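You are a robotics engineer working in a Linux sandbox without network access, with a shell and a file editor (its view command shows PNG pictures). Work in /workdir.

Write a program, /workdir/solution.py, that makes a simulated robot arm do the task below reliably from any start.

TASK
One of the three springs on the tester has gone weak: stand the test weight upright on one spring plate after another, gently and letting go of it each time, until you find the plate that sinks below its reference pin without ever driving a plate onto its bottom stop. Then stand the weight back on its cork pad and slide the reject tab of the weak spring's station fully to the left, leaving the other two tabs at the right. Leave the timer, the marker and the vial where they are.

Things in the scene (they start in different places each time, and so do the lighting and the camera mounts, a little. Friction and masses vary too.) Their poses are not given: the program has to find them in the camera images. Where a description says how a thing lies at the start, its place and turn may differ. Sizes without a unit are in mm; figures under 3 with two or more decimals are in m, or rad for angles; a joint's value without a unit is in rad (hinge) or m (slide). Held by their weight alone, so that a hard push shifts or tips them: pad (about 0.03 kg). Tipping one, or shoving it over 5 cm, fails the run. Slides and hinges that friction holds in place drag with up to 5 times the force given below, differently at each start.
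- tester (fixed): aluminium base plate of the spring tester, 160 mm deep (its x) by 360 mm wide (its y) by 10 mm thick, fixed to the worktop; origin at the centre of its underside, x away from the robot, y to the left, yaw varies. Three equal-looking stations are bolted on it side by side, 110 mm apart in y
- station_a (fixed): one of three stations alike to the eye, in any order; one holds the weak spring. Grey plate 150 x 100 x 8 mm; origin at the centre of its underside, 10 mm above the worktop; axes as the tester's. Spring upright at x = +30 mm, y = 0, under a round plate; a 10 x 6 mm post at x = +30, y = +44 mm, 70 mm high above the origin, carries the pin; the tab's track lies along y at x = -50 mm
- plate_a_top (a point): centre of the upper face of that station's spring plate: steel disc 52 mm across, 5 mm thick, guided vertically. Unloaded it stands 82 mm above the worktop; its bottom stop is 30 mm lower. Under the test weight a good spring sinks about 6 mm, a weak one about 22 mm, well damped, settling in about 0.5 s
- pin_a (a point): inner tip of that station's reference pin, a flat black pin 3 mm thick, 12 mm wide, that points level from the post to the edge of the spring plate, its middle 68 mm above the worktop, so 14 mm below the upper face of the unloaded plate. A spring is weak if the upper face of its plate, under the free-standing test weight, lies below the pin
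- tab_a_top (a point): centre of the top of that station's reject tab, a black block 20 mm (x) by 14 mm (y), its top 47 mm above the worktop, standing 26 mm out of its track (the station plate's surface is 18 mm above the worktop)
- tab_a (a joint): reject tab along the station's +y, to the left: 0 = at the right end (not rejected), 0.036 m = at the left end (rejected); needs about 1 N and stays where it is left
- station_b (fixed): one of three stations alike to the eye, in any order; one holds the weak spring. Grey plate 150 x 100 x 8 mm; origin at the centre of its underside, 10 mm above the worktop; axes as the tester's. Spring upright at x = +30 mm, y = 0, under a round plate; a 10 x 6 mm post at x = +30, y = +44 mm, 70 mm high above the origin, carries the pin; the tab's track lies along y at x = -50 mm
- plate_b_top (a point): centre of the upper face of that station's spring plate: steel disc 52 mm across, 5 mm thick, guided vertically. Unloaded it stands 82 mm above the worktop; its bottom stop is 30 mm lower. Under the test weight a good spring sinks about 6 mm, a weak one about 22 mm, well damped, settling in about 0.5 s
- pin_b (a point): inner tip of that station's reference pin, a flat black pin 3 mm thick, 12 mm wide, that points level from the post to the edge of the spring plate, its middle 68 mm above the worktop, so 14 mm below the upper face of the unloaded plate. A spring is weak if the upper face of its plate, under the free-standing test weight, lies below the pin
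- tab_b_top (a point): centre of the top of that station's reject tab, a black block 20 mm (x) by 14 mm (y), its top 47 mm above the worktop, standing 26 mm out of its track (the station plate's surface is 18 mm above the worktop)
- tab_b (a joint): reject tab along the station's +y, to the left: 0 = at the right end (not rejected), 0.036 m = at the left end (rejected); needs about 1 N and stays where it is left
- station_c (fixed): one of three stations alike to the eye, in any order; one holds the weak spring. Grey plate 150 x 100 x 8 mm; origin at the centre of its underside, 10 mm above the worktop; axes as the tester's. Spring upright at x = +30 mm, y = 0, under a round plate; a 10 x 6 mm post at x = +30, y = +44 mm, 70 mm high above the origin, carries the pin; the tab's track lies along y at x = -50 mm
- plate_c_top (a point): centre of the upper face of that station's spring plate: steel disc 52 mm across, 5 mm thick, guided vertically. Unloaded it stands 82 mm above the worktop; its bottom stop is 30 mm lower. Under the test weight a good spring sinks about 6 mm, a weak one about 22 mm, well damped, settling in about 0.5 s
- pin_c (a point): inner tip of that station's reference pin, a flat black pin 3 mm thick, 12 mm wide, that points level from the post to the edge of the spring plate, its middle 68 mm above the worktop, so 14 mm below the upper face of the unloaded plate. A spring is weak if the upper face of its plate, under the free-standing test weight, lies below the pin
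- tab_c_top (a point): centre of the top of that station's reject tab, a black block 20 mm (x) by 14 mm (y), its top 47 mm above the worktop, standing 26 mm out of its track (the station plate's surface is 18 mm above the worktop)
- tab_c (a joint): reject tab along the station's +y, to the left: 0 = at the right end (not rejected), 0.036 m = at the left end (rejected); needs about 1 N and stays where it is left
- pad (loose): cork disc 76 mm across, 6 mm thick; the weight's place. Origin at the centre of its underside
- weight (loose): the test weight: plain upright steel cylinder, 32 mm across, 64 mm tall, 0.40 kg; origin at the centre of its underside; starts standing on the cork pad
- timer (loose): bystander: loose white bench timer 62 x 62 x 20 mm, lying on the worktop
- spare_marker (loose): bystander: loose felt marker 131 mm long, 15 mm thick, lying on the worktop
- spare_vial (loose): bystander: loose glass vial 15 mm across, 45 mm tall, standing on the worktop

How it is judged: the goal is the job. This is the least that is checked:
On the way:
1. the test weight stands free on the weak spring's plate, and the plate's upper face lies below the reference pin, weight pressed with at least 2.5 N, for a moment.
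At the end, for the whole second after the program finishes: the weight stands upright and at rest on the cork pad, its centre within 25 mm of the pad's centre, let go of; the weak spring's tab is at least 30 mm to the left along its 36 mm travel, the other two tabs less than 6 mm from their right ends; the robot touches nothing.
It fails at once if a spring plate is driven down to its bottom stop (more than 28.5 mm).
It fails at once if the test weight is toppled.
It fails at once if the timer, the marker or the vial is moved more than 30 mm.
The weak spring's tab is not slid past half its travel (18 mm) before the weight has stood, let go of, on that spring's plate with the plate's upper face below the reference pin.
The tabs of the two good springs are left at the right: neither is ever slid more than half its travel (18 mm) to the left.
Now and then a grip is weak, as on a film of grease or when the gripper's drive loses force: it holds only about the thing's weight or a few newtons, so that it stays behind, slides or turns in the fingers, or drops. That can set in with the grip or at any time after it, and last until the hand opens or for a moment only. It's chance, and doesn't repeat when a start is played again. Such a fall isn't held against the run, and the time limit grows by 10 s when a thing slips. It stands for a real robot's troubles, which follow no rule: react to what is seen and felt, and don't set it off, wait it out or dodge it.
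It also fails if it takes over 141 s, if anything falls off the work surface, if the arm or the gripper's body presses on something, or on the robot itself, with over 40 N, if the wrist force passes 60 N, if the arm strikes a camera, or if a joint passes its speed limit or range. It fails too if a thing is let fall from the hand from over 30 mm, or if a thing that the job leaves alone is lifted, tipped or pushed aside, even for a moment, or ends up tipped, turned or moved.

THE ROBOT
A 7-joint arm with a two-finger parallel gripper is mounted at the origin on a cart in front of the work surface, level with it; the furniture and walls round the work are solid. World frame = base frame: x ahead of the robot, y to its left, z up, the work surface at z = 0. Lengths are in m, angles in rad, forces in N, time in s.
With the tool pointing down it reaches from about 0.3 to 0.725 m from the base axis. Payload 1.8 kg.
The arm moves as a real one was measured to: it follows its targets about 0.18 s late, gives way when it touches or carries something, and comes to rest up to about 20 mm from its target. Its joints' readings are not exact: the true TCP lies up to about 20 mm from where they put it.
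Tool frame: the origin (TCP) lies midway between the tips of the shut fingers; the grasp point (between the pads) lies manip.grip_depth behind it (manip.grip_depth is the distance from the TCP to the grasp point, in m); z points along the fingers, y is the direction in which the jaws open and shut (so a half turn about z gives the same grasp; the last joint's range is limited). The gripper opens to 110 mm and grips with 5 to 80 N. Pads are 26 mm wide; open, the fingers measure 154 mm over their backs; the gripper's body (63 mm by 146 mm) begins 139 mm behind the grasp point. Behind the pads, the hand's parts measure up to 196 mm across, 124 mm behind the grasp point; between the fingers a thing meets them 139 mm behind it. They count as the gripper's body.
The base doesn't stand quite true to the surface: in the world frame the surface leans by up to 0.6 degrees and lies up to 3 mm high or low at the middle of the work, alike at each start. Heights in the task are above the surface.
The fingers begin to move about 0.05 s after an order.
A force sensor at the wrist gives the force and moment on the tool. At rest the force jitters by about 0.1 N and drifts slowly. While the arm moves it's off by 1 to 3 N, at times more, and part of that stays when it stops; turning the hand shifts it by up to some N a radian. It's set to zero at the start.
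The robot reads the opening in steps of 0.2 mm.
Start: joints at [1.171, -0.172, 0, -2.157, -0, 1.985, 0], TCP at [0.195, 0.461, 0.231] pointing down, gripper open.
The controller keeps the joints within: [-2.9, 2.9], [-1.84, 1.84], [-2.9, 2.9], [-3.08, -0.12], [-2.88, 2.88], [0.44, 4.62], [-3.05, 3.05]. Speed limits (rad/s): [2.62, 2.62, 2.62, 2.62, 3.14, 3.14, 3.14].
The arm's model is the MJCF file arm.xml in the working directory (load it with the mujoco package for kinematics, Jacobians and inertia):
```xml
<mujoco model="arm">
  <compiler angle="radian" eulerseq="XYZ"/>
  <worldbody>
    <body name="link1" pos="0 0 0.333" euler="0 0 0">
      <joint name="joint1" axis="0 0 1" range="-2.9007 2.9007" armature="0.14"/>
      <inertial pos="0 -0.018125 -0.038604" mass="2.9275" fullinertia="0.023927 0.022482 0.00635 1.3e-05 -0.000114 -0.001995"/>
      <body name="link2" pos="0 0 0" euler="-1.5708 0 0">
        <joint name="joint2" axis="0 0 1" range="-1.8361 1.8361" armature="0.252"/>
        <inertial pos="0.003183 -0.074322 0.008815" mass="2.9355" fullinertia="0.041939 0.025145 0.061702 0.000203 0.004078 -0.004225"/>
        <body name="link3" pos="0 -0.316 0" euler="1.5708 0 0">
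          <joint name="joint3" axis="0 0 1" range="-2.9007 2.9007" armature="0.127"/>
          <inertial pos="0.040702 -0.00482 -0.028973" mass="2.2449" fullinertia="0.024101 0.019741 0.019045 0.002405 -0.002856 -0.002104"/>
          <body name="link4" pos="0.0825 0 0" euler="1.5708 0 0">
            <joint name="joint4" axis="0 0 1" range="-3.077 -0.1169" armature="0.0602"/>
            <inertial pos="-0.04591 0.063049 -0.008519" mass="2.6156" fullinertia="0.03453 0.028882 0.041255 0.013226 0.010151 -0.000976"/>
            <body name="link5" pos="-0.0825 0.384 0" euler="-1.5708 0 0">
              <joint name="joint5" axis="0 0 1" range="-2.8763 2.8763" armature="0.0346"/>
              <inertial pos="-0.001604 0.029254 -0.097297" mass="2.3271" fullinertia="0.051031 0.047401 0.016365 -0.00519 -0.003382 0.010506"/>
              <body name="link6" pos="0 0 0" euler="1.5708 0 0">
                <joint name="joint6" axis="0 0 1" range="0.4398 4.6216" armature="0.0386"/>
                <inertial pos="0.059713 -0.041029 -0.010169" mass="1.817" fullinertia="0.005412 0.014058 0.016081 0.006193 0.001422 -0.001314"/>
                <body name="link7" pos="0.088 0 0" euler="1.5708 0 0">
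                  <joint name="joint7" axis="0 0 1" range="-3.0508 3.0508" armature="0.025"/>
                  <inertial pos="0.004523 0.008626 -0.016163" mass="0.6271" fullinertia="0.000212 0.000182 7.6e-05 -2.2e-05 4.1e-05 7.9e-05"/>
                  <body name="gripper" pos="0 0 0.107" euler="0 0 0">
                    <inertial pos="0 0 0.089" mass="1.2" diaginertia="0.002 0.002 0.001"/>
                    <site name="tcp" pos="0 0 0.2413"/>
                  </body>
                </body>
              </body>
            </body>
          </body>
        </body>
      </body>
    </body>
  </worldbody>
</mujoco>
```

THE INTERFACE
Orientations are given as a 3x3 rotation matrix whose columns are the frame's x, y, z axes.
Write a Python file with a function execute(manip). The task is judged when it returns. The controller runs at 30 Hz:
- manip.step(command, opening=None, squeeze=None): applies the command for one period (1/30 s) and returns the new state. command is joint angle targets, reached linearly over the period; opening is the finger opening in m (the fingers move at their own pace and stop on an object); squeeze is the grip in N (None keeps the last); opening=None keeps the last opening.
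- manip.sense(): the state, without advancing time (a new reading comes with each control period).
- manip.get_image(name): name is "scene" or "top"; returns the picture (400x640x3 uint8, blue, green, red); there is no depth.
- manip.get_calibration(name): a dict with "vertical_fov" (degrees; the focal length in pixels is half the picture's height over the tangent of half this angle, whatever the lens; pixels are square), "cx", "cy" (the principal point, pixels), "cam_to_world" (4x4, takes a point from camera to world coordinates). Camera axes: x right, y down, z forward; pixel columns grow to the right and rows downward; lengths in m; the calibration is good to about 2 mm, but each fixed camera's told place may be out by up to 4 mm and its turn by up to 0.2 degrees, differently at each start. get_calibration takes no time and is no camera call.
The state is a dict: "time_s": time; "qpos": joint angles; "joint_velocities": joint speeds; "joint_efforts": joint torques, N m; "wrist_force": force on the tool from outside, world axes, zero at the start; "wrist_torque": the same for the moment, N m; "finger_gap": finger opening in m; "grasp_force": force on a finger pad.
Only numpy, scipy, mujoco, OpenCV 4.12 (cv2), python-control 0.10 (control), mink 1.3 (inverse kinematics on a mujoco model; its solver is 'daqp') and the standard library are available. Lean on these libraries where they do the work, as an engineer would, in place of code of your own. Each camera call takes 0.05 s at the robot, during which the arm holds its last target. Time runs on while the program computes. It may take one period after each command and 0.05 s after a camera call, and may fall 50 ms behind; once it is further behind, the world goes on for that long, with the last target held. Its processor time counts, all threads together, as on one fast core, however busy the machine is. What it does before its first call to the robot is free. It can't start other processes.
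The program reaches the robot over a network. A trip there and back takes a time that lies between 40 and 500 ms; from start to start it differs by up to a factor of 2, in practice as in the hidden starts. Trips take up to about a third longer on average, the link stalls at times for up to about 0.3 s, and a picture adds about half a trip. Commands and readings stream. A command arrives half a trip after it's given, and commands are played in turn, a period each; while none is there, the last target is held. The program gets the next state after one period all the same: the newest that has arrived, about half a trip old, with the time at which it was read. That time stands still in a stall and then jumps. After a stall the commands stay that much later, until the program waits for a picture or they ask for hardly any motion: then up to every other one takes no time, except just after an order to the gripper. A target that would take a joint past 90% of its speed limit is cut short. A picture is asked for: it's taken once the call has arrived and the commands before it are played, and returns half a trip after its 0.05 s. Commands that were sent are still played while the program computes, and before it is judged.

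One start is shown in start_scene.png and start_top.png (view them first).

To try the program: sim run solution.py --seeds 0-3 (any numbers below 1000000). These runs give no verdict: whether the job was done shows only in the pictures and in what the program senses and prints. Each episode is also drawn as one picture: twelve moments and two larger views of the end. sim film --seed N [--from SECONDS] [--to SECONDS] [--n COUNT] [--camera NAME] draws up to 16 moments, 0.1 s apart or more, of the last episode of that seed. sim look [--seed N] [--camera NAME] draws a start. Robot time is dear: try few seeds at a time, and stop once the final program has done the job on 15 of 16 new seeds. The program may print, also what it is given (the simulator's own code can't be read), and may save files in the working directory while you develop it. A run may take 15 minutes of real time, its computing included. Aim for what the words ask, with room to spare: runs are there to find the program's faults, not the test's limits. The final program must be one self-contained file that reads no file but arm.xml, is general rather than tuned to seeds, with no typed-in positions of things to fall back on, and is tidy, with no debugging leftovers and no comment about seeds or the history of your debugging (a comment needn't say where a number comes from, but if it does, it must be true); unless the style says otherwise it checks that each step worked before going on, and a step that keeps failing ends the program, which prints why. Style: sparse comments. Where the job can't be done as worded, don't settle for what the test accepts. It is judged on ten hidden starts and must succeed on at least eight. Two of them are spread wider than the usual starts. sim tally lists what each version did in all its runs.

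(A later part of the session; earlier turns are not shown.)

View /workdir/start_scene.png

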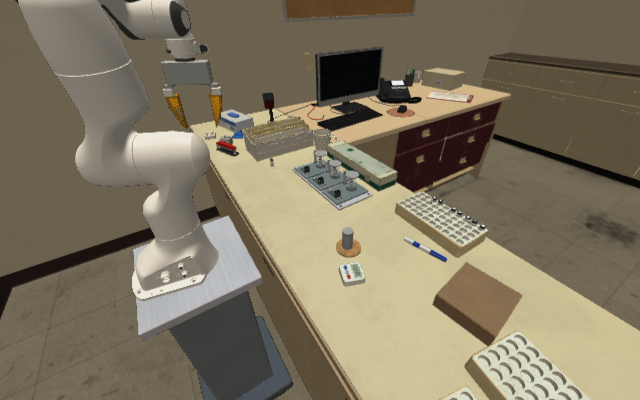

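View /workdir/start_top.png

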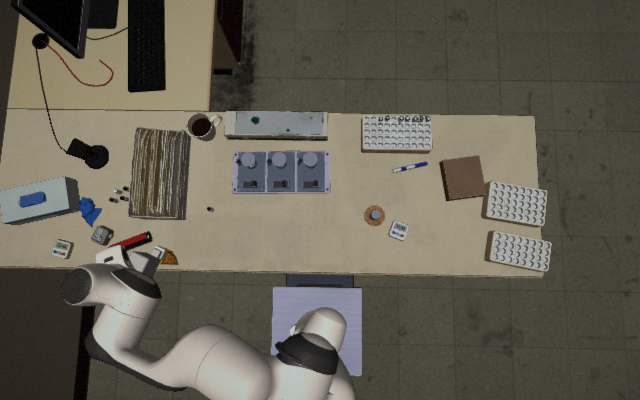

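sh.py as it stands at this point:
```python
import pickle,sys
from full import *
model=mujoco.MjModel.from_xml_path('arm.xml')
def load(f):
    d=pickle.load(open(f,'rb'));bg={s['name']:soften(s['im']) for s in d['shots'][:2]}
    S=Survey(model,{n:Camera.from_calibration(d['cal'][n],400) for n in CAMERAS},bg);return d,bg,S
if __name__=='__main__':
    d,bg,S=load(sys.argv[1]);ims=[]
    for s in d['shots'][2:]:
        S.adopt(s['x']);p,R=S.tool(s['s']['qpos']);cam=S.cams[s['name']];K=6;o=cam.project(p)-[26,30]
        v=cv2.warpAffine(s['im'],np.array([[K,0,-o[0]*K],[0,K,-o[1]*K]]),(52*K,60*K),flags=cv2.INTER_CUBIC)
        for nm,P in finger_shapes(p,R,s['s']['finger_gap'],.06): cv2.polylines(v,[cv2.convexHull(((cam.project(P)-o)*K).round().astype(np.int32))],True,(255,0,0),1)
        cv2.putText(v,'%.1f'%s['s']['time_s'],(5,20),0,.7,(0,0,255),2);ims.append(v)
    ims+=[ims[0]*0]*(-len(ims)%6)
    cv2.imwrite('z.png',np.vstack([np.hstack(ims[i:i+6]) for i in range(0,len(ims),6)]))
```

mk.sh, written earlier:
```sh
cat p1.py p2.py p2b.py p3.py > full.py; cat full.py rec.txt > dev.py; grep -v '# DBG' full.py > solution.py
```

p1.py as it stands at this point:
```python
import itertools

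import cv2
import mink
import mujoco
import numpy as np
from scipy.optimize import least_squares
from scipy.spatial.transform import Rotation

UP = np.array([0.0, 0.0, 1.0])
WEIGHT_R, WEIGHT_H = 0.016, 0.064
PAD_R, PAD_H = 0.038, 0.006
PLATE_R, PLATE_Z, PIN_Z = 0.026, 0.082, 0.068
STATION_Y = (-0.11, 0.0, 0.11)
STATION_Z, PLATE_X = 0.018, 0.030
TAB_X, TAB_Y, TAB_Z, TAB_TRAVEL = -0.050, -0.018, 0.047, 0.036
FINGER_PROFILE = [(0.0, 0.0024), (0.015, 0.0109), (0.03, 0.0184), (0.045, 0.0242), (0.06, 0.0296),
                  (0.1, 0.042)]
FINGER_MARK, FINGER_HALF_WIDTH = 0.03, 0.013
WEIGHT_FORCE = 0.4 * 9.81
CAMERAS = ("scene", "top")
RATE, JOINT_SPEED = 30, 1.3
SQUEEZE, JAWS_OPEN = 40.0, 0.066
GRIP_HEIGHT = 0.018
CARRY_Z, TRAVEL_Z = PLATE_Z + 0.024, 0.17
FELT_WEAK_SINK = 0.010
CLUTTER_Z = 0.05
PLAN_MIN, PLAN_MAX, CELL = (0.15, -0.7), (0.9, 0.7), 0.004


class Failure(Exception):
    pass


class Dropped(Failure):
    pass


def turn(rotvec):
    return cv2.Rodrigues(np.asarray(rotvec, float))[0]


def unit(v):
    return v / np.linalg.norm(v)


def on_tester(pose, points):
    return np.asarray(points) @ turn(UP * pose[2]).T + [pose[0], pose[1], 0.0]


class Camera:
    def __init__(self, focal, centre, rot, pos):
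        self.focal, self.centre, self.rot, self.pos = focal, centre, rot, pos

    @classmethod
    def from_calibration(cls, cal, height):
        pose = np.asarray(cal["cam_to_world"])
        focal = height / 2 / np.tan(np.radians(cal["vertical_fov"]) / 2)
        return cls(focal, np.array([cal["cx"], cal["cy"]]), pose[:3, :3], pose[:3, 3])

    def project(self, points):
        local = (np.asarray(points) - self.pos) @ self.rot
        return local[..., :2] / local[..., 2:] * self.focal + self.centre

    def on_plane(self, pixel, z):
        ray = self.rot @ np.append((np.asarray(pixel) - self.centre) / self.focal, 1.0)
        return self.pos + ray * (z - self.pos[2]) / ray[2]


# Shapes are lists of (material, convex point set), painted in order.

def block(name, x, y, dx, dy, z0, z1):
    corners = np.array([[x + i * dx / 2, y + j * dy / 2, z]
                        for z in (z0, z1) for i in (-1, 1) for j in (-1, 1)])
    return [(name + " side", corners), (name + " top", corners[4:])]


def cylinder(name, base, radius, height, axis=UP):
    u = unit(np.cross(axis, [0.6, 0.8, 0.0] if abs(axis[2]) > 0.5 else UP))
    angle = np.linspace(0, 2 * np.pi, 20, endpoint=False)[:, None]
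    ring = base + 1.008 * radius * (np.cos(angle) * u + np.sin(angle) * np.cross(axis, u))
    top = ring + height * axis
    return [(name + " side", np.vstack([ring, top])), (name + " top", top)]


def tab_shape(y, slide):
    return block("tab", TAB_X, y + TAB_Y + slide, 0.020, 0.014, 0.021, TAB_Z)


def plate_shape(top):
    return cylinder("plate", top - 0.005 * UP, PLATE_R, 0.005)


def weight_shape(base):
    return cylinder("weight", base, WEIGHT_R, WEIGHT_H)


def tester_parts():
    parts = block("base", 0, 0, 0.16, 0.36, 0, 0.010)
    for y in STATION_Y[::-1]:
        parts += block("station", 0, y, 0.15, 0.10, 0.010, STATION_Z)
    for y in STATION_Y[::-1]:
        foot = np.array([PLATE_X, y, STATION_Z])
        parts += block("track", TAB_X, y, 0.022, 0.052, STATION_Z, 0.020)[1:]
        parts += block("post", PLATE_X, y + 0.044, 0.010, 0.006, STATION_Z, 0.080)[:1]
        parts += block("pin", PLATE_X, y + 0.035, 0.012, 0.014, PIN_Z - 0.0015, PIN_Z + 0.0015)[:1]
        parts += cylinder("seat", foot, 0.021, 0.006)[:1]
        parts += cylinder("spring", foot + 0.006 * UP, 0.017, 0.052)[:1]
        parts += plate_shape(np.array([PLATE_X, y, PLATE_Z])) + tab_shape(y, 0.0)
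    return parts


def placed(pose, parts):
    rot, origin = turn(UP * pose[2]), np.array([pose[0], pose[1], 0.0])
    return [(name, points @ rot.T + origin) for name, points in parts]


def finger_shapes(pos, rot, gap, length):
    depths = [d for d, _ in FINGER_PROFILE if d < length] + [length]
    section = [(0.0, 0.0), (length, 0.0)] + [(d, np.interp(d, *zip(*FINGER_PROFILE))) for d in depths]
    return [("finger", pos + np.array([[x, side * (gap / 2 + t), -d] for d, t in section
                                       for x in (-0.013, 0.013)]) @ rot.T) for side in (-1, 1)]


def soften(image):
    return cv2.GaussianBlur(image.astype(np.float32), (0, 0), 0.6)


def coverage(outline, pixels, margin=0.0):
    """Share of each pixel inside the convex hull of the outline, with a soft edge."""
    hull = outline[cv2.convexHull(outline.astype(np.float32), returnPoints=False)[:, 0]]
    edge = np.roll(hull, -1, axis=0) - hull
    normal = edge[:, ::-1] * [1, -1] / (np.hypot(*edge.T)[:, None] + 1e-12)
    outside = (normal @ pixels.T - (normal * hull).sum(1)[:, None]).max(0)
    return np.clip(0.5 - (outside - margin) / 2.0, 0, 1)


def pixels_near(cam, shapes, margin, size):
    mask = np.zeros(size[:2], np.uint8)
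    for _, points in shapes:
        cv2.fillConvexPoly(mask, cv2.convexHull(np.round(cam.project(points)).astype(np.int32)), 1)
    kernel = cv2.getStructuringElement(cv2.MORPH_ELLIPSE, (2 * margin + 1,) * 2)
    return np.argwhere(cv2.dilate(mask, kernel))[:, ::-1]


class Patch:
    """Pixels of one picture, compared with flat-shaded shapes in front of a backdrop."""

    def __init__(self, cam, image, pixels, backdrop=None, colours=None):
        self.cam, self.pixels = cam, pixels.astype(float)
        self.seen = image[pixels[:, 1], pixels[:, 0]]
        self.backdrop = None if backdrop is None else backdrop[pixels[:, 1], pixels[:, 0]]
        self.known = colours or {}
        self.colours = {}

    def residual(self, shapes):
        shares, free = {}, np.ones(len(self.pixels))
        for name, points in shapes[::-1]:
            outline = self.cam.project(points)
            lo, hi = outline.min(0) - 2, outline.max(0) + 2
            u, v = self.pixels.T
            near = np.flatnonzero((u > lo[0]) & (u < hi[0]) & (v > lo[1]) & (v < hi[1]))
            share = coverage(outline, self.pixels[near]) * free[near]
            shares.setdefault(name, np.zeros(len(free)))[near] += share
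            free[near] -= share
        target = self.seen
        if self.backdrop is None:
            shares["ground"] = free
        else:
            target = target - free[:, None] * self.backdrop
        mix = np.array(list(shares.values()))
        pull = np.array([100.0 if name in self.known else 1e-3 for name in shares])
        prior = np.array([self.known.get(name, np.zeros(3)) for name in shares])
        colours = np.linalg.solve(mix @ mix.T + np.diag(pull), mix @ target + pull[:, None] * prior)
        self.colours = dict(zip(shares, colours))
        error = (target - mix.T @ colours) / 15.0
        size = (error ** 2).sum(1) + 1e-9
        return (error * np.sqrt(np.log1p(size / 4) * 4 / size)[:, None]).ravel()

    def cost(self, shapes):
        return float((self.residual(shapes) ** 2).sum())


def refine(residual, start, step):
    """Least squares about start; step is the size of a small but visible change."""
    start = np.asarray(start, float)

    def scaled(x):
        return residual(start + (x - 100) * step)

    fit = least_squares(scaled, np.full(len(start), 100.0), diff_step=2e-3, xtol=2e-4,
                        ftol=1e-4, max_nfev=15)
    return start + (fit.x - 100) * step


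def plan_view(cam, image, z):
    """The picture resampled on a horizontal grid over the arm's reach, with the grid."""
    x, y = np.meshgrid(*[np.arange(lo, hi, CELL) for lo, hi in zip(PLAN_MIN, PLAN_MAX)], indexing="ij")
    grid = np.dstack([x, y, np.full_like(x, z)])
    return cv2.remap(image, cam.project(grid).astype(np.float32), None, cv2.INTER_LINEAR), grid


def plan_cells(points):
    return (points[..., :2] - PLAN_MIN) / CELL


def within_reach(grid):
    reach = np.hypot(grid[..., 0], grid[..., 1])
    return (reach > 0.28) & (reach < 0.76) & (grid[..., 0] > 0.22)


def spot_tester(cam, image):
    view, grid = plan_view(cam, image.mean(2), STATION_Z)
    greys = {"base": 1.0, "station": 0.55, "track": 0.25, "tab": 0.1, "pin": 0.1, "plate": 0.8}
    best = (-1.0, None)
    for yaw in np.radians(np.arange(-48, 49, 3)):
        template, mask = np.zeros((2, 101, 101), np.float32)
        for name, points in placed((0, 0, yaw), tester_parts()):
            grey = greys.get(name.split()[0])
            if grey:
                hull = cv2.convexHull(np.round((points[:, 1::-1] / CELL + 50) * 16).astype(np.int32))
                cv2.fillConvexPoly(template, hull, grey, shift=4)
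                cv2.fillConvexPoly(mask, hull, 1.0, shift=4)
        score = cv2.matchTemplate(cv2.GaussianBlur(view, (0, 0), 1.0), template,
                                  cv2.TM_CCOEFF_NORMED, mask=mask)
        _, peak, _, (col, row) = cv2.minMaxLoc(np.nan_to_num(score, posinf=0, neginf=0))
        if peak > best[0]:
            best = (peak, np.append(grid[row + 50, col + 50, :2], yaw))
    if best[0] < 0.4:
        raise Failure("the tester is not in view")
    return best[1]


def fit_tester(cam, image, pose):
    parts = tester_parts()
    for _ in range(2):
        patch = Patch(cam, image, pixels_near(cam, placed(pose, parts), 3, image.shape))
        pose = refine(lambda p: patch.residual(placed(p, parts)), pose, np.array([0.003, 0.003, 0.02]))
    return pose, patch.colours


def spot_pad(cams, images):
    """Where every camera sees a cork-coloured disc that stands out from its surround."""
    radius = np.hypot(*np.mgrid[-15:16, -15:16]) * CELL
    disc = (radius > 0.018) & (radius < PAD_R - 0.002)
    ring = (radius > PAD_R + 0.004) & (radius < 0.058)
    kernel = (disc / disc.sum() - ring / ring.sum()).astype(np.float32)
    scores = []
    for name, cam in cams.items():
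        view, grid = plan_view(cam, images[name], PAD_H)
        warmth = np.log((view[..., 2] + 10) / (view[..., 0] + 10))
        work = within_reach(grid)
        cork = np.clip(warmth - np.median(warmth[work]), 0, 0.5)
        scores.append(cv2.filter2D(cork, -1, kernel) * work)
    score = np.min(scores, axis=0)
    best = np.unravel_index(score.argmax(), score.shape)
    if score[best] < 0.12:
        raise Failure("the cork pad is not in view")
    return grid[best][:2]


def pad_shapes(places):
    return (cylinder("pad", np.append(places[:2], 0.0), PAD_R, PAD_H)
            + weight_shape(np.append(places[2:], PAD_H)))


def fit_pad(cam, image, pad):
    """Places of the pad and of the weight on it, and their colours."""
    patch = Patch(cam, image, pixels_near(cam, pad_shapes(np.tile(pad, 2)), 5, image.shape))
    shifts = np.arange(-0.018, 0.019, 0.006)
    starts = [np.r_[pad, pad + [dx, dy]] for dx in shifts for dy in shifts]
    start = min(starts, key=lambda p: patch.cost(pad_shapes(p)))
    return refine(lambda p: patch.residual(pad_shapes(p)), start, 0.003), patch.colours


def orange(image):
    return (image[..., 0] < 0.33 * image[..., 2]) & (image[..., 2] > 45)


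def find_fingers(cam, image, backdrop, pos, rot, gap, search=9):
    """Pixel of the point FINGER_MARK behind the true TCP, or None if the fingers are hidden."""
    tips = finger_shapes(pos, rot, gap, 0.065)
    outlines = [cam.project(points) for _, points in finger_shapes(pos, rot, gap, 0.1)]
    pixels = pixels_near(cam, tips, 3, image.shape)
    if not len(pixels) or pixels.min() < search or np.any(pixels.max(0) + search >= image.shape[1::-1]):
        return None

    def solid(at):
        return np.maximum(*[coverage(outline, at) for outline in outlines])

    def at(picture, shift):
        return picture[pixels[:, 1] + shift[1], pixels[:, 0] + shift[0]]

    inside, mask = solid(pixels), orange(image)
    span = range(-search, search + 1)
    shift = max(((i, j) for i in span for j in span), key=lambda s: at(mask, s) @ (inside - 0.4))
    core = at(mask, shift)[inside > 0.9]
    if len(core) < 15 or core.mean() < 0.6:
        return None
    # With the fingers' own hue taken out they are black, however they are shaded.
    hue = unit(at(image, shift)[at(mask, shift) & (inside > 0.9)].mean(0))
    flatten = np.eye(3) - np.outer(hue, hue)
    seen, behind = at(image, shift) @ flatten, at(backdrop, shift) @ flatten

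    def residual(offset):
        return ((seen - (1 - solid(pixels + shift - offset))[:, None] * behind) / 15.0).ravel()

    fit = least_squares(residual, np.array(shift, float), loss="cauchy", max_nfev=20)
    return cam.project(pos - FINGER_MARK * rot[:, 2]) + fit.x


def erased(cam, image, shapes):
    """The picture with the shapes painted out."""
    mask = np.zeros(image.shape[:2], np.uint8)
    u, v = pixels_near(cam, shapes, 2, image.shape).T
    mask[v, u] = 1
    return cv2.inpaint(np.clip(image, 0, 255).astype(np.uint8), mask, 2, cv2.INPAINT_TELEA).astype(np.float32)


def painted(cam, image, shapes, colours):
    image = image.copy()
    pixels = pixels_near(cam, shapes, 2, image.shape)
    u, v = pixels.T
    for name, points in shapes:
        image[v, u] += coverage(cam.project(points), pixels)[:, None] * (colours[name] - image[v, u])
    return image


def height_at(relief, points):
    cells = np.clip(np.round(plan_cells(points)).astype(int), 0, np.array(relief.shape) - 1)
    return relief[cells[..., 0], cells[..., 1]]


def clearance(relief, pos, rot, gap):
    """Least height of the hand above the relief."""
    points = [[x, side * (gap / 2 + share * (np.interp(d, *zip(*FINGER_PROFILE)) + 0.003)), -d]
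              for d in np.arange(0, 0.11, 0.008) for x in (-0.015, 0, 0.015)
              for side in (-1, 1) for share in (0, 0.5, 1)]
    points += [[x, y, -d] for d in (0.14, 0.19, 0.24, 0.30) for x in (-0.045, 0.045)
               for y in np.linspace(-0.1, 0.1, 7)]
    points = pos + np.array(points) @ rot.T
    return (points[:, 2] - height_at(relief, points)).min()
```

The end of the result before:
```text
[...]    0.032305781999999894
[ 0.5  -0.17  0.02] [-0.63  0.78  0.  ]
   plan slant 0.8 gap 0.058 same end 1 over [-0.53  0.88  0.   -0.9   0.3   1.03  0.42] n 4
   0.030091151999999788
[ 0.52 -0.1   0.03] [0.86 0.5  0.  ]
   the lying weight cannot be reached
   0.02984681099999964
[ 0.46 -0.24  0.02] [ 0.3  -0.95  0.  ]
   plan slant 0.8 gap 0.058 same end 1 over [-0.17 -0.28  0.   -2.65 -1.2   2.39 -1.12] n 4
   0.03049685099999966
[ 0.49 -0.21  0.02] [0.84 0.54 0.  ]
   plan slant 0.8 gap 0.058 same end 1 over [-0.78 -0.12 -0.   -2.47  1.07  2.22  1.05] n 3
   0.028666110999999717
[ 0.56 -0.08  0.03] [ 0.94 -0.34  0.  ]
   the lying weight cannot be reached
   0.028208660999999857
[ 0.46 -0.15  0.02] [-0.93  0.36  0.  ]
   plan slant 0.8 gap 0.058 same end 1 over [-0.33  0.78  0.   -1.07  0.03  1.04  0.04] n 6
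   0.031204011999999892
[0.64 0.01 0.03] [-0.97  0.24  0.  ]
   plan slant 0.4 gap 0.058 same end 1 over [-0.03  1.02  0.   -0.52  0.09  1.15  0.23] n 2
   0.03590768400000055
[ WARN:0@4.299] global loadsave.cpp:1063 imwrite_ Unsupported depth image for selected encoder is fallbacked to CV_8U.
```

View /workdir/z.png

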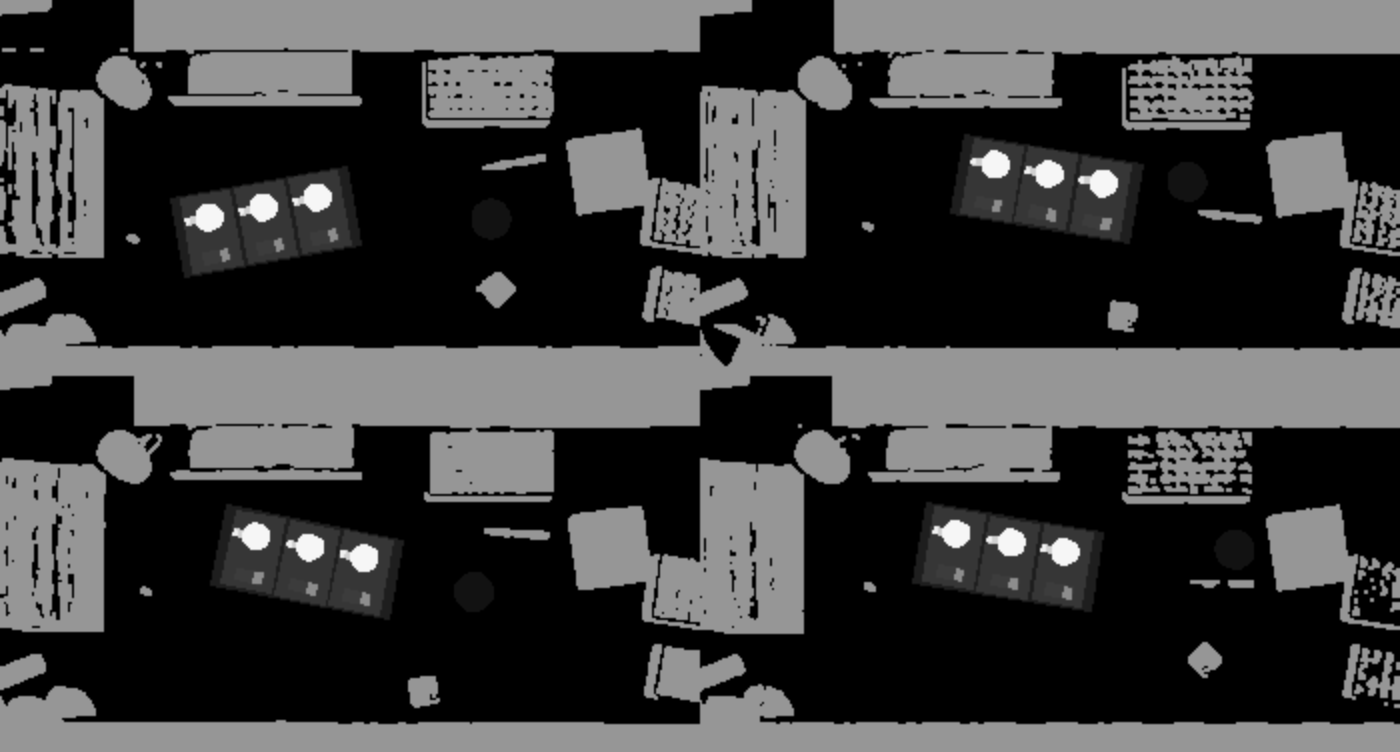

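```bash
cd /workdir; sim run dev.py --seeds 2 > o1.txt; sim run dev.py --seeds 5-9 >> o1.txt; grep -v 'sight\|seen \[' o1.txt
```

```text
seed 2: ran (62.18 s, 0.71 s of it while the program computed)
  peaks (forces smoothed over 0.04 s; joint_speed as a share of its limit): {'wrist_N': 9.56, 'joint_speed': 0.48}
  printed:
      1.3 s  trip 0.22 tester [ 0.54  0.08 -0.16] pad [ 0.55 -0.37  0.01]
     10.9 s  touch [0.01 1.07 3.77]
     17.8 s  lift: grip [-1.05 -0.   19.43] load 4.16 slid 2.9 squeeze 40.0
     27.8 s  lowered: load 0.76 0.45 at 63.8 sank 15.3
     29.6 s  Plate 1 from the right stands 10 mm below its pin.
     33.2 s  lift: grip [-1.4   0.   21.48] load 4.06 slid 0.0 squeeze 40.0
     41.4 s  lowered: load 0.66 -1.76 at 2.9 sank 0.2
     54.4 s  pushed [ 6.39 37.27  0.23] 0.06079999999999997 [-0.88 -6.91 -0.06]
     60.7 s  tabs [34.  1.  0.] x [ -1.73   4.09   7.21  -5.31  31.03 -11.04   0.    -0.82  -0.44   1.25] res 0.7
     60.7 s  Done: station 1 from the right is rejected and the weight is on its pad.
    data/r_539_78.pkl
seed 2 drawn, picture: /workdir/pics/film_10_2.png
1 run
seed 5: ran (94.2 s, 0.7 s of it while the program computed)
  peaks (forces smoothed over 0.04 s; joint_speed as a share of its limit): {'wrist_N': 9.69, 'joint_speed': 0.5}
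  printed:
      1.8 s  trip 0.37 tester [ 0.55  0.01 -0.09] pad [ 0.44 -0.24  0.01]
     12.8 s  touch [-0.05  0.65  3.2 ]
     20.9 s  lift: grip [-0.63 -0.   18.86] load 3.90 slid 1.9 squeeze 40.0
     29.3 s  lowered: load 0.66 -0.86 at 73.5 sank 6.5
     31.4 s  Plate 1 from the right stands 7 mm above its pin.
     35.3 s  lift: grip [-2.62 -0.   15.8 ] load 4.11 slid -0.1 squeeze 40.0
     41.8 s  lowered: load 0.73 -0.44 at 75.5 sank 6.2
     44.0 s  Plate 2 from the right stands 7 mm above its pin.
     47.9 s  lift: grip [-1.96 -0.   15.62] load 3.99 slid 0.0 squeeze 40.0
     56.4 s  lowered: load 0.74 0.50 at 60.7 sank 18.8
     58.6 s  Plate 3 from the right stands 10 mm below its pin.
     62.8 s  lift: grip [-1.3  -0.   20.84] load 4.08 slid 1.6 squeeze 40.0
     72.0 s  lowered: load 0.04 -2.50 at 5.1 sank 0.3
     85.9 s  pushed [ 3.15 38.56  0.97] 0.058999999999999976 [ 0.17 -7.69  1.57]
     92.5 s  tabs [ 2.  2. 35.] x [  0.85  -7.89   5.98 -17.81  33.75  -3.09   0.    -0.55  -0.25   0.26] res 0.8
     92.5 s  Done: station 3 from the right is rejected and the weight is on its pad.
    data/r_548_13.pkl
seed 6: ran (14.67 s, 0.62 s of it while the program computed)
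  peaks (forces smoothed over 0.04 s; joint_speed as a share of its limit): {'wrist_N': 2.1, 'joint_speed': 0.44}
  printed:
      2.0 s  trip 0.42 tester [ 0.54  0.11 -0.05] pad [ 0.54 -0.2   0.01]
      6.0 s  fingers hidden top
      9.5 s  fingers hidden top
     13.1 s  fingers hidden top
    Stopped: the fingers are not seen by both cameras.
    data/r_539_109.pkl
seed 7: ran (83.7 s, 0.68 s of it while the program computed)
  peaks (forces smoothed over 0.04 s; joint_speed as a share of its limit): {'wrist_N': 11.47, 'joint_speed': 0.46}
  printed:
      2.1 s  trip 0.46 tester [ 0.55  0.09 -0.11] pad [ 0.53 -0.22  0.01]
     13.4 s  touch [0.04 0.65 4.63]
     21.8 s  lift: grip [-0.61 -0.   16.5 ] load 3.87 slid -0.2 squeeze 40.0
     30.4 s  lowered: load 0.75 -1.05 at 74.6 sank 7.2
     32.8 s  Plate 1 from the right stands 8 mm above its pin.
     36.8 s  lift: grip [-0.82 -0.   14.55] load 4.15 slid 0.2 squeeze 40.0
     45.0 s  lowered: load 0.73 0.57 at 62.3 sank 17.4
     47.3 s  Plate 2 from the right stands 10 mm below its pin.
     51.7 s  lift: grip [-0.65 -0.   16.63] load 3.86 slid -0.9 squeeze 40.0
     60.5 s  lowered: load -0.24 -2.08 at 6.5 sank 0.4
     75.1 s  pushed [ 3.94 38.24  1.15] 0.06559999999999998 [-0.27 -7.01  1.15]
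     82.0 s  tabs [ 3. 35. -1.] x [ -2.61  -6.63   7.01 -18.52  32.3   -0.9   -0.    -0.32  -0.47   0.47] res 1.2
     82.0 s  Done: station 2 from the right is rejected and the weight is on its pad.
    data/r_545_87.pkl
seed 8: ran (71.14 s, 0.7 s of it while the program computed)
  peaks (forces smoothed over 0.04 s; joint_speed as a share of its limit): {'wrist_N': 12.08, 'joint_speed': 0.46}
  printed:
      2.1 s  trip 0.44 tester [0.47 0.08 0.11] pad [ 0.47 -0.32  0.01]
     13.8 s  touch [-0.16  1.03  4.01]
     22.2 s  lift: grip [-0.9 -0.  16.7] load 4.00 slid -0.3 squeeze 39.9
     32.1 s  lowered: load 0.74 0.78 at 62.6 sank 17.4
     34.5 s  Plate 1 from the right stands 9 mm below its pin.
     38.7 s  lift: grip [-1.36  0.   21.41] load 4.04 slid 0.8 squeeze 40.0
     47.6 s  lowered: load -0.47 -2.13 at 4.8 sank 0.4
     62.0 s  pushed [-4.5  38.33  1.05] 0.06439999999999999 [ 0.94 -7.22 -1.06]
     69.5 s  tabs [36.  2. -1.] x [ -1.82  -2.63   5.45 -13.15  36.82  -1.41  -0.     0.2    0.25   0.47] res 1.0
     69.5 s  Done: station 1 from the right is rejected and the weight is on its pad.
    data/r_474_83.pkl
seed 9: ran (74.3 s, 0.76 s of it while the program computed)
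  peaks (forces smoothed over 0.04 s; joint_speed as a share of its limit): {'wrist_N': 9.93, 'joint_speed': 0.47}
  printed:
      1.4 s  trip 0.24 tester [0.55 0.02 0.11] pad [ 0.41 -0.24  0.01]
     11.1 s  touch [-0.3   0.58  3.44]
     18.0 s  lift: grip [-0.64 -0.   16.95] load 4.33 slid -0.0 squeeze 40.0
     25.7 s  lowered: load 0.71 0.08 at 75.7 sank 5.4
     27.5 s  Plate 1 from the right stands 7 mm above its pin.
     30.8 s  lift: grip [-0.29 -0.   19.39] load 4.13 slid 0.6 squeeze 40.0
     38.7 s  lowered: load 0.75 0.66 at 63.3 sank 17.4
     40.3 s  Plate 2 from the right stands 10 mm below its pin.
     43.9 s  lift: grip [ 0.09 -0.   22.25] load 4.24 slid 0.0 squeeze 40.0
     51.9 s  lowered: load -0.68 -2.52 at 4.9 sank 0.3
     66.0 s  pushed [-3.55 37.22  1.79] 0.06559999999999998 [ 0.4  -6.37 -0.66]
     72.7 s  tabs [ 1. 36.  3.] x [ -1.24  -5.05   7.06 -12.63  30.2   -7.75   0.     0.56   0.14   0.22] res 0.8
     72.7 s  Done: station 2 from the right is rejected and the weight is on its pad.
    data/r_551_13.pkl
seed 5 drawn, picture: /workdir/pics/film_15_5.png
seed 6 drawn, picture: /workdir/pics/film_15_6.png
seed 7 drawn, picture: /workdir/pics/film_15_7.png
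seed 8 drawn, picture: /workdir/pics/film_15_8.png
seed 9 drawn, picture: /workdir/pics/film_15_9.png
5 run
```

```bash
cd /workdir; cat > t7.py <<'E'
from sh import *
import glob
np.set_printoptions(precision=2,suppress=True)
ims=[]
for f in sorted(glob.glob('data/r_*')):
    d,bg,S=load(f)
    for s in d['shots'][2:4]:
        S.adopt(s['x']);p,R=S.tool(s['s']['qpos']);cam=S.cams[s['name']];K=5;o=cam.project(p)-[26,22]
        v=cv2.warpAffine(s['im'],np.array([[K,0,-o[0]*K],[0,K,-o[1]*K]]),(52*K,52*K),flags=cv2.INTER_CUBIC)
        for nm,P in finger_shapes(p,R,s['s']['finger_gap'],.06): cv2.polylines(v,[cv2.convexHull(((cam.project(P)-o)*K).round().astype(np.int32))],True,(255,0,0),1)
        cv2.putText(v,f[7:-4],(5,20),0,.7,(0,0,255),2);ims.append(v)
        im=soften(s['im']);px=pixels_near(cam,finger_shapes(p,R,0,.06),0,im.shape);a=im[px[:,1],px[:,0]]
        print(f,s['name'],np.percentile(a[:,0]/a[:,2],[10,30,50,70]),np.median(a,0),np.median(im[150:260,200:420].reshape(-1,3),0))
ims+=[ims[0]*0]*(-len(ims)%6)
cv2.imwrite('z.png',np.vstack([np.hstack(ims[i:i+6]) for i in range(0,len(ims),6)]))
E
python t7.py
```

View /workdir/z.png

```text
data/r_455_165.pkl scene [0.08 0.09 0.1  0.12] [ 13.14  88.15 134.94] [131.48 189.47 207.07]
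data/r_455_165.pkl top [0.18 0.19 0.2  0.22] [ 21.61  66.51 107.2 ] [101.71 141.25 146.7 ]
data/r_474_83.pkl scene [0.2  0.23 0.26 0.31] [ 35.44  99.12 146.24] [156.87 210.75 216.93]
data/r_474_83.pkl top [0.18 0.18 0.19 0.22] [ 22.29  69.43 115.2 ] [108.47 137.11 142.55]
data/r_524_3.pkl scene [0.23 0.28 0.35 0.45] [ 36.16  84.93 113.62] [165.1  188.51 199.86]
data/r_524_3.pkl top [0.18 0.19 0.21 0.25] [ 23.96  73.29 112.85] [114.85 128.18 135.45]
data/r_526_81.pkl scene [0.25 0.26 0.3  0.31] [ 39.44  97.41 136.1 ] [147.16 194.84 222.  ]
data/r_526_81.pkl top [0.2  0.21 0.23 0.45] [ 24.98  71.29 108.16] [108.31 140.96 165.08]
data/r_539_109.pkl scene [0.22 0.25 0.28 0.34] [ 31.06  84.88 118.92] [144.43 172.6  178.19]
data/r_539_109.pkl top [0.33 0.34 0.35 0.4 ] [ 35.24  69.9  100.34] [108.63 121.84 129.55]
data/r_539_78.pkl scene [0.12 0.13 0.14 0.18] [ 15.73  81.06 119.22] [145.2  195.06 219.21]
data/r_539_78.pkl top [0.19 0.2  0.2  0.22] [ 23.34  72.36 115.32] [117.74 146.48 156.07]
data/r_539_80.pkl scene [0.12 0.13 0.14 0.17] [ 16.25  82.76 122.52] [145.21 195.07 219.25]
data/r_539_80.pkl top [0.19 0.2  0.21 0.23] [ 23.68  72.75 115.21] [117.7  146.47 156.08]
data/r_545_87.pkl scene [0.2  0.22 0.26 0.35] [ 32.55  96.88 140.45] [159.64 184.15 189.89]
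data/r_545_87.pkl top [0.19 0.2  0.21 0.23] [ 24.23  73.83 108.53] [112.73 127.62 136.83]
data/r_548_13.pkl scene [0.08 0.1  0.11 0.13] [ 13.59  84.96 125.94] [165.   179.17 180.84]
data/r_548_13.pkl top [0.18 0.19 0.2  0.21] [ 24.44  72.85 110.34] [117.99 127.67 132.58]
data/r_551_13.pkl scene [0.1  0.11 0.12 0.14] [ 15.4   83.94 120.32] [162.77 185.91 195.8 ]
data/r_551_13.pkl top [0.19 0.2  0.21 0.25] [ 23.93  72.16 108.61] [113.99 126.34 134.24]
data/r_562_67.pkl scene [0.13 0.14 0.16 0.18] [ 18.15  84.71 122.39] [144.97 191.   200.75]
data/r_562_67.pkl top [0.19 0.2  0.21 0.23] [ 22.04  65.32 101.62] [110.87 140.99 165.46]
```

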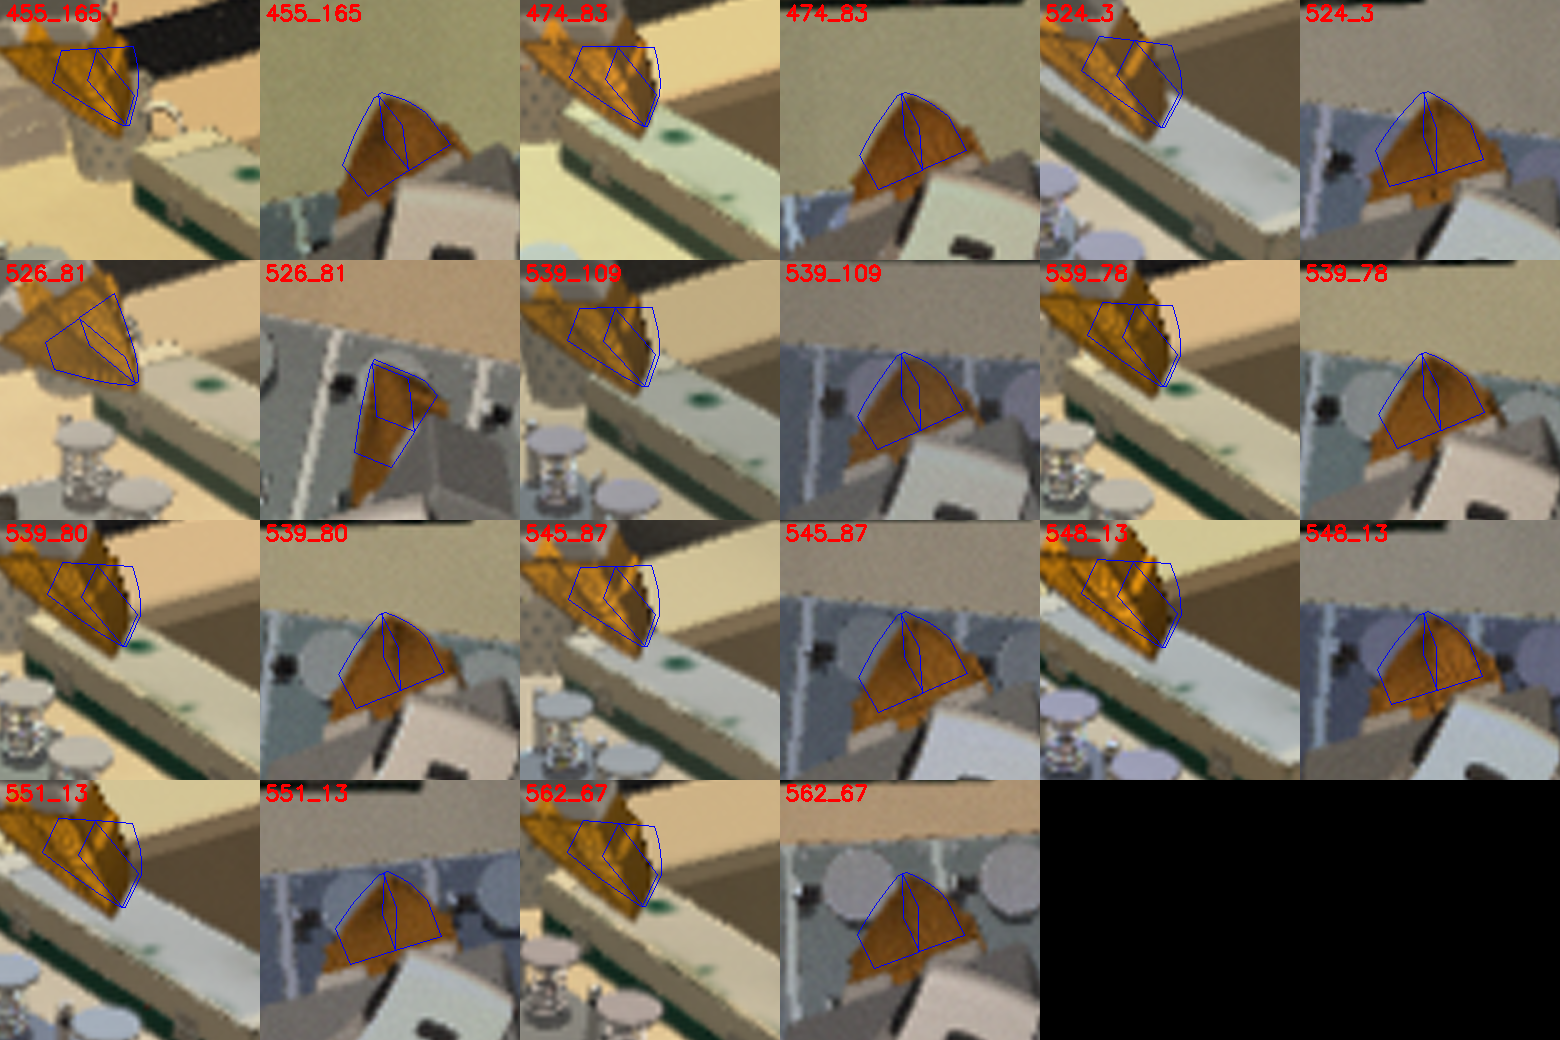

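```bash
cd /workdir; python - <<'E'
s=open('p1.py').read()
s=s.replace('''def orange(image):
    return (image[..., 0] < 0.33 * image[..., 2]) & (image[..., 2] > 45)
''','''def orange(cam, image, backdrop):
    """Pixels that have changed and are far warmer in colour than the worktop."""
    view, grid = plan_view(cam, backdrop, 0.0)
    blue, _, red = np.median(view[within_reach(grid)], axis=0)
    warm = (image[..., 0] < 0.6 * blue / red * image[..., 2]) & (image[..., 2] > 45)
    return warm & (np.abs(image - backdrop).max(2) > 12)
''').replace("orange(image)","orange(cam, image, backdrop)")
s=s.replace("    if len(core) < 15","    print('     core',core.mean().round(2))  # DBG\n    if len(core) < 15")
s=s.replace('''    if best[0] < 0.4:''','''    print('     tester score',best[0])  # DBG
    if best[0] < 0.4:''').replace('''    if score[best] < 0.12:''','''    print('     pad score',score[best],(score*(np.linalg.norm(grid-grid[best],axis=2)>.06)).max())  # DBG
    if score[best] < 0.12:''')
open('p1.py','w').write(s)
E
sh mk.sh; cat > t8.py <<'E'
from sh import *
import glob
np.set_printoptions(precision=2,suppress=True)
for f in sorted(glob.glob('data/r_*')):
    print(f);d,bg,S=load(f)
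    for s in d['shots'][2:6]:
        S.adopt(s['x']);p,R=S.tool(s['s']['qpos']);cam=S.cams[s['name']]
        r=find_fingers(cam,soften(s['im']),bg[s['name']],p,R,s['s']['finger_gap']);print(r if r is None else r-cam.project(p-.03*R[:,2]))
E
python t8.py | tr -d '\n' | sed 's/data/\ndata/g; s/  */ /g'; echo
cat > inj.txt <<'E'


def inject(plan):
    carry, step = Job.carry, Arm.step
    st = dict(n=0, t=None)
    def c(self, station):
        st['n'] += 1
        st['t'] = None
        if st['n'] in plan:
            st['t'], st['len'], st['gap'] = plan[st['n']]
        m = self.arm.manip
        if not hasattr(m, 'orig'):
            m.orig = m.step
            def s(q, **k):
                if st['t'] is not None:
                    st['t'] -= 1
                    if -st['len'] <= st['t'] < 0: k['opening'] = st['gap']
                return m.orig(q, **k)
            m.step = s
        return carry(self, station)
    Job.carry = c
E
(cat dev.py inj.txt; echo "inject({1:(62,7,.045)})") > inj1.py; (cat dev.py inj.txt; echo "inject({2:(22,7,.045)})") > inj2.py
sim run inj1.py --seeds 6 | grep -v 'core\|score'; sim run inj2.py --seeds 3 | grep -v 'core\|score'
```

```text

data/r_455_165.pkl tester score 0.8030250072479248 pad score 0.28821424 0.12127786 core 0.97[-1.37 2.25] core 0.78[1.11 0.58] core 1.0[-1.24 -2.45] core 1.0[-0.11 -0. ]
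data/r_474_83.pkl tester score 0.7918405532836914 pad score 0.2582955 0.15958294 core 0.94[-0.91 2.42] core 0.83[1.05 0.54] core 1.0[-0.72 -3.3 ] core 1.0[-0.02 -0.03]
data/r_524_3.pkl tester score 0.7807360887527466 pad score 0.25719112 0.1462117 core 0.91[-2.76 2.59] core 0.87[1.94 1.12] core 1.0[-1.35 -2.08] core 1.0[-0.11 0.14]
data/r_526_81.pkl tester score 0.7693659067153931 pad score 0.23610206 0.055769343 core 1.0[0.45 0.94] core 0.66[0.5 0.4] core 1.0[-2.76 -2.22] core 0.99[-0.22 -0.09]
data/r_539_109.pkl tester score 0.7626660466194153 pad score 0.24429086 0.08306717 core 0.91[-1.85 1.73] core 0.73[1.26 0.78] core 0.92[-0.15 0.12] core 0.8[0.89 0.85]
data/r_539_78.pkl tester score 0.770494818687439 pad score 0.29255465 0.09428403 core 0.95[-2.08 2.04] core 0.82[1.25 0.34] core 1.0[-2.49 -2.23] core 1.0[-0.24 -0.05]
data/r_539_80.pkl tester score 0.770494818687439 pad score 0.29255465 0.09428403 core 0.95[-2.06 2.11] core 0.81[1.13 0.44] core 0.99[-3.53 -3.63]
data/r_545_87.pkl tester score 0.7874777317047119 pad score 0.25079662 0.13069272 core 0.96[-1.68 2.34] core 0.85[1.44 1.09] core 1.0[-1.41 -1.78] core 0.99[ 0.08 -0.04]
data/r_548_13.pkl tester score 0.7819550037384033 pad score 0.32008666 0.15124883 core 0.96[-2.07 2.38] core 0.82[1.41 0.83] core 1.0[-0.68 -2.46] core 1.0[-0.06 -0.11]
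data/r_551_13.pkl tester score 0.7656413316726685 pad score 0.29594293 0.10637773 core 0.96[-2.05 1.83] core 0.78[0.99 0.53] core 1.0[-1.24 -2.14] core 1.0[-0.08 -0.21]
data/r_562_67.pkl tester score 0.7650240659713745 pad score 0.28180456 0.16074826 core 0.94[-1.85 2.68] core 0.82[1.4 0.56] core 1.0[-0.59 -3.19] core 1.0[ 0.08 -0.22]
seed 6: ran (115.96 s, 1.0 s of it while the program computed)
  peaks (forces smoothed over 0.04 s; joint_speed as a share of its limit): {'wrist_N': 10.83, 'joint_speed': 0.5}
  printed:
      2.0 s  trip 0.42 tester [ 0.54  0.11 -0.05] pad [ 0.54 -0.2   0.01]
      5.2 s  sight scene moved [-4.91  4.09 -6.88] err [-1.83 -3.82  1.52]
      6.0 s  sight top moved [-1.25 -3.56  2.23] err [-1.87 -3.77  1.48]
      9.0 s  sight scene moved [0.19 7.84 2.36] err [-0.37 -3.02 -1.14]
     12.5 s  touch [0.1  0.51 4.83]
     15.0 s  sight scene moved [-0.02 -0.03 -0.  ] err [0.94 0.24 0.87]
         seen [-0.45  0.36  0.22] 94 0.37 166 907
     20.7 s  lift: grip [-0.59 -0.   16.3 ] load 3.94 slid -0.2 squeeze 40.0
     23.7 s  Recovering: the weight slipped out of the fingers.
         found [ 0.59 -0.14  0.02] [ 602.47 -131.09   11.25] [ 0.92 -0.21  0.34] 1262 2283
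     28.8 s  plan slant 0.8 gap 0.058 same end 1 over [-0.21  0.96 -0.01 -0.62 -0.03  1.14  0.01] n 5
     35.1 s  sight scene moved [ 0.82  0.86 -0.89] err [ 1.42  1.56 -1.05]
     50.3 s  lowered: load 0.61 -3.31 at -0.4 sank 0.9
     60.9 s  sight scene moved [ 0.04  0.06 -0.  ] err [-0.83  1.89  0.32]
         seen [ 8.67  7.24 -0.  ] 168 0.31 209 1815
         seen [-1.03  0.09  0.3 ] 92 0.33 142 1013
     68.9 s  lift: grip [-0.18 -0.   18.31] load 3.67 slid -0.3 squeeze 40.0
         seen [ 0.5  -0.24  0.  ] 91 0.34 68 751
     78.5 s  lowered: load 0.77 0.46 at 63.8 sank 17.0
         seen [ -1.02  -1.07 -21.7 ] 128 0.4 584 2088
     80.6 s  Plate 1 from the right stands 8 mm below its pin.
         seen [0.16 0.06 0.02] 86 0.33 66 655
     84.6 s  lift: grip [-1.67 -0.   21.13] load 4.16 slid -0.0 squeeze 40.0
         seen [-0.49  0.92 -0.15] 103 0.32 140 1216
     92.9 s  lowered: load 0.35 -2.52 at 6.9 sank 0.3
         seen [-0.02  1.92  0.  ] 171 0.28 165 1550
    101.3 s  sight scene moved [ 0.1  -0.04  0.04] err [-0.94  0.13 -1.55]
    107.4 s  pushed [ 1.4  39.24 -0.29] 0.06559999999999998 [-0.42 -6.54 -0.57]
    114.3 s  tabs [36.  1.  0.] x [ -3.88  -0.29  14.58 -10.4   34.55  -0.83  -0.    -0.31  -0.23   0.47] res 1.0
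    114.3 s  Done: station 1 from the right is rejected and the weight is on its pad.
    data/r_541_110.pkl
seed 6 drawn, picture: /workdir/pics/film_16_6.png
1 run
seed 3: ran (39.94 s, 0.85 s of it while the program computed)
  peaks (forces smoothed over 0.04 s; joint_speed as a share of its limit): {'wrist_N': 4.82, 'joint_speed': 0.5}
  printed:
      1.5 s  trip 0.24 tester [0.56 0.07 0.03] pad [ 0.48 -0.31  0.01]
      4.6 s  sight scene moved [-5.87  1.76 -9.74] err [-2.03 -3.34  1.48]
      5.1 s  sight top moved [-1.01 -3.98  2.28] err [-2.06 -3.29  1.45]
      8.2 s  sight scene moved [3.7  9.53 2.85] err [ 0.13  0.49 -0.67]
     11.6 s  touch [-0.01  0.85  2.81]
     13.7 s  sight scene moved [0.33 0.51 0.  ] err [0.77 0.4  1.1 ]
         seen [ 0.29  0.96 -0.71] 108 0.59 312 1508
     18.7 s  lift: grip [-0.89 -0.   17.51] load 4.06 slid 0.7 squeeze 40.0
         seen [-0.57 -0.29 -0.1 ] 73 0.44 83 551
     26.9 s  lowered: load 0.73 0.11 at 75.3 sank 5.8
         seen [ 0.4   0.66 -7.92] 135 0.47 490 1334
     28.7 s  Plate 1 from the right stands 6 mm above its pin.
         seen [ 0.07 -0.65  0.06] 74 0.51 66 594
     32.1 s  lift: grip [-0.17 -0.   18.45] load 3.89 slid -0.1 squeeze 40.0
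     33.6 s  Recovering: the weight slipped out of the fingers.
         found [0.6  0.08 0.06] [600.85  66.09  63.87] [-0.78  0.62  0.13] 1897 2715
    Stopped: the lying weight cannot be reached.
    data/r_562_67.pkl
seed 3 drawn, picture: /workdir/pics/film_17_3.png
1 run
```

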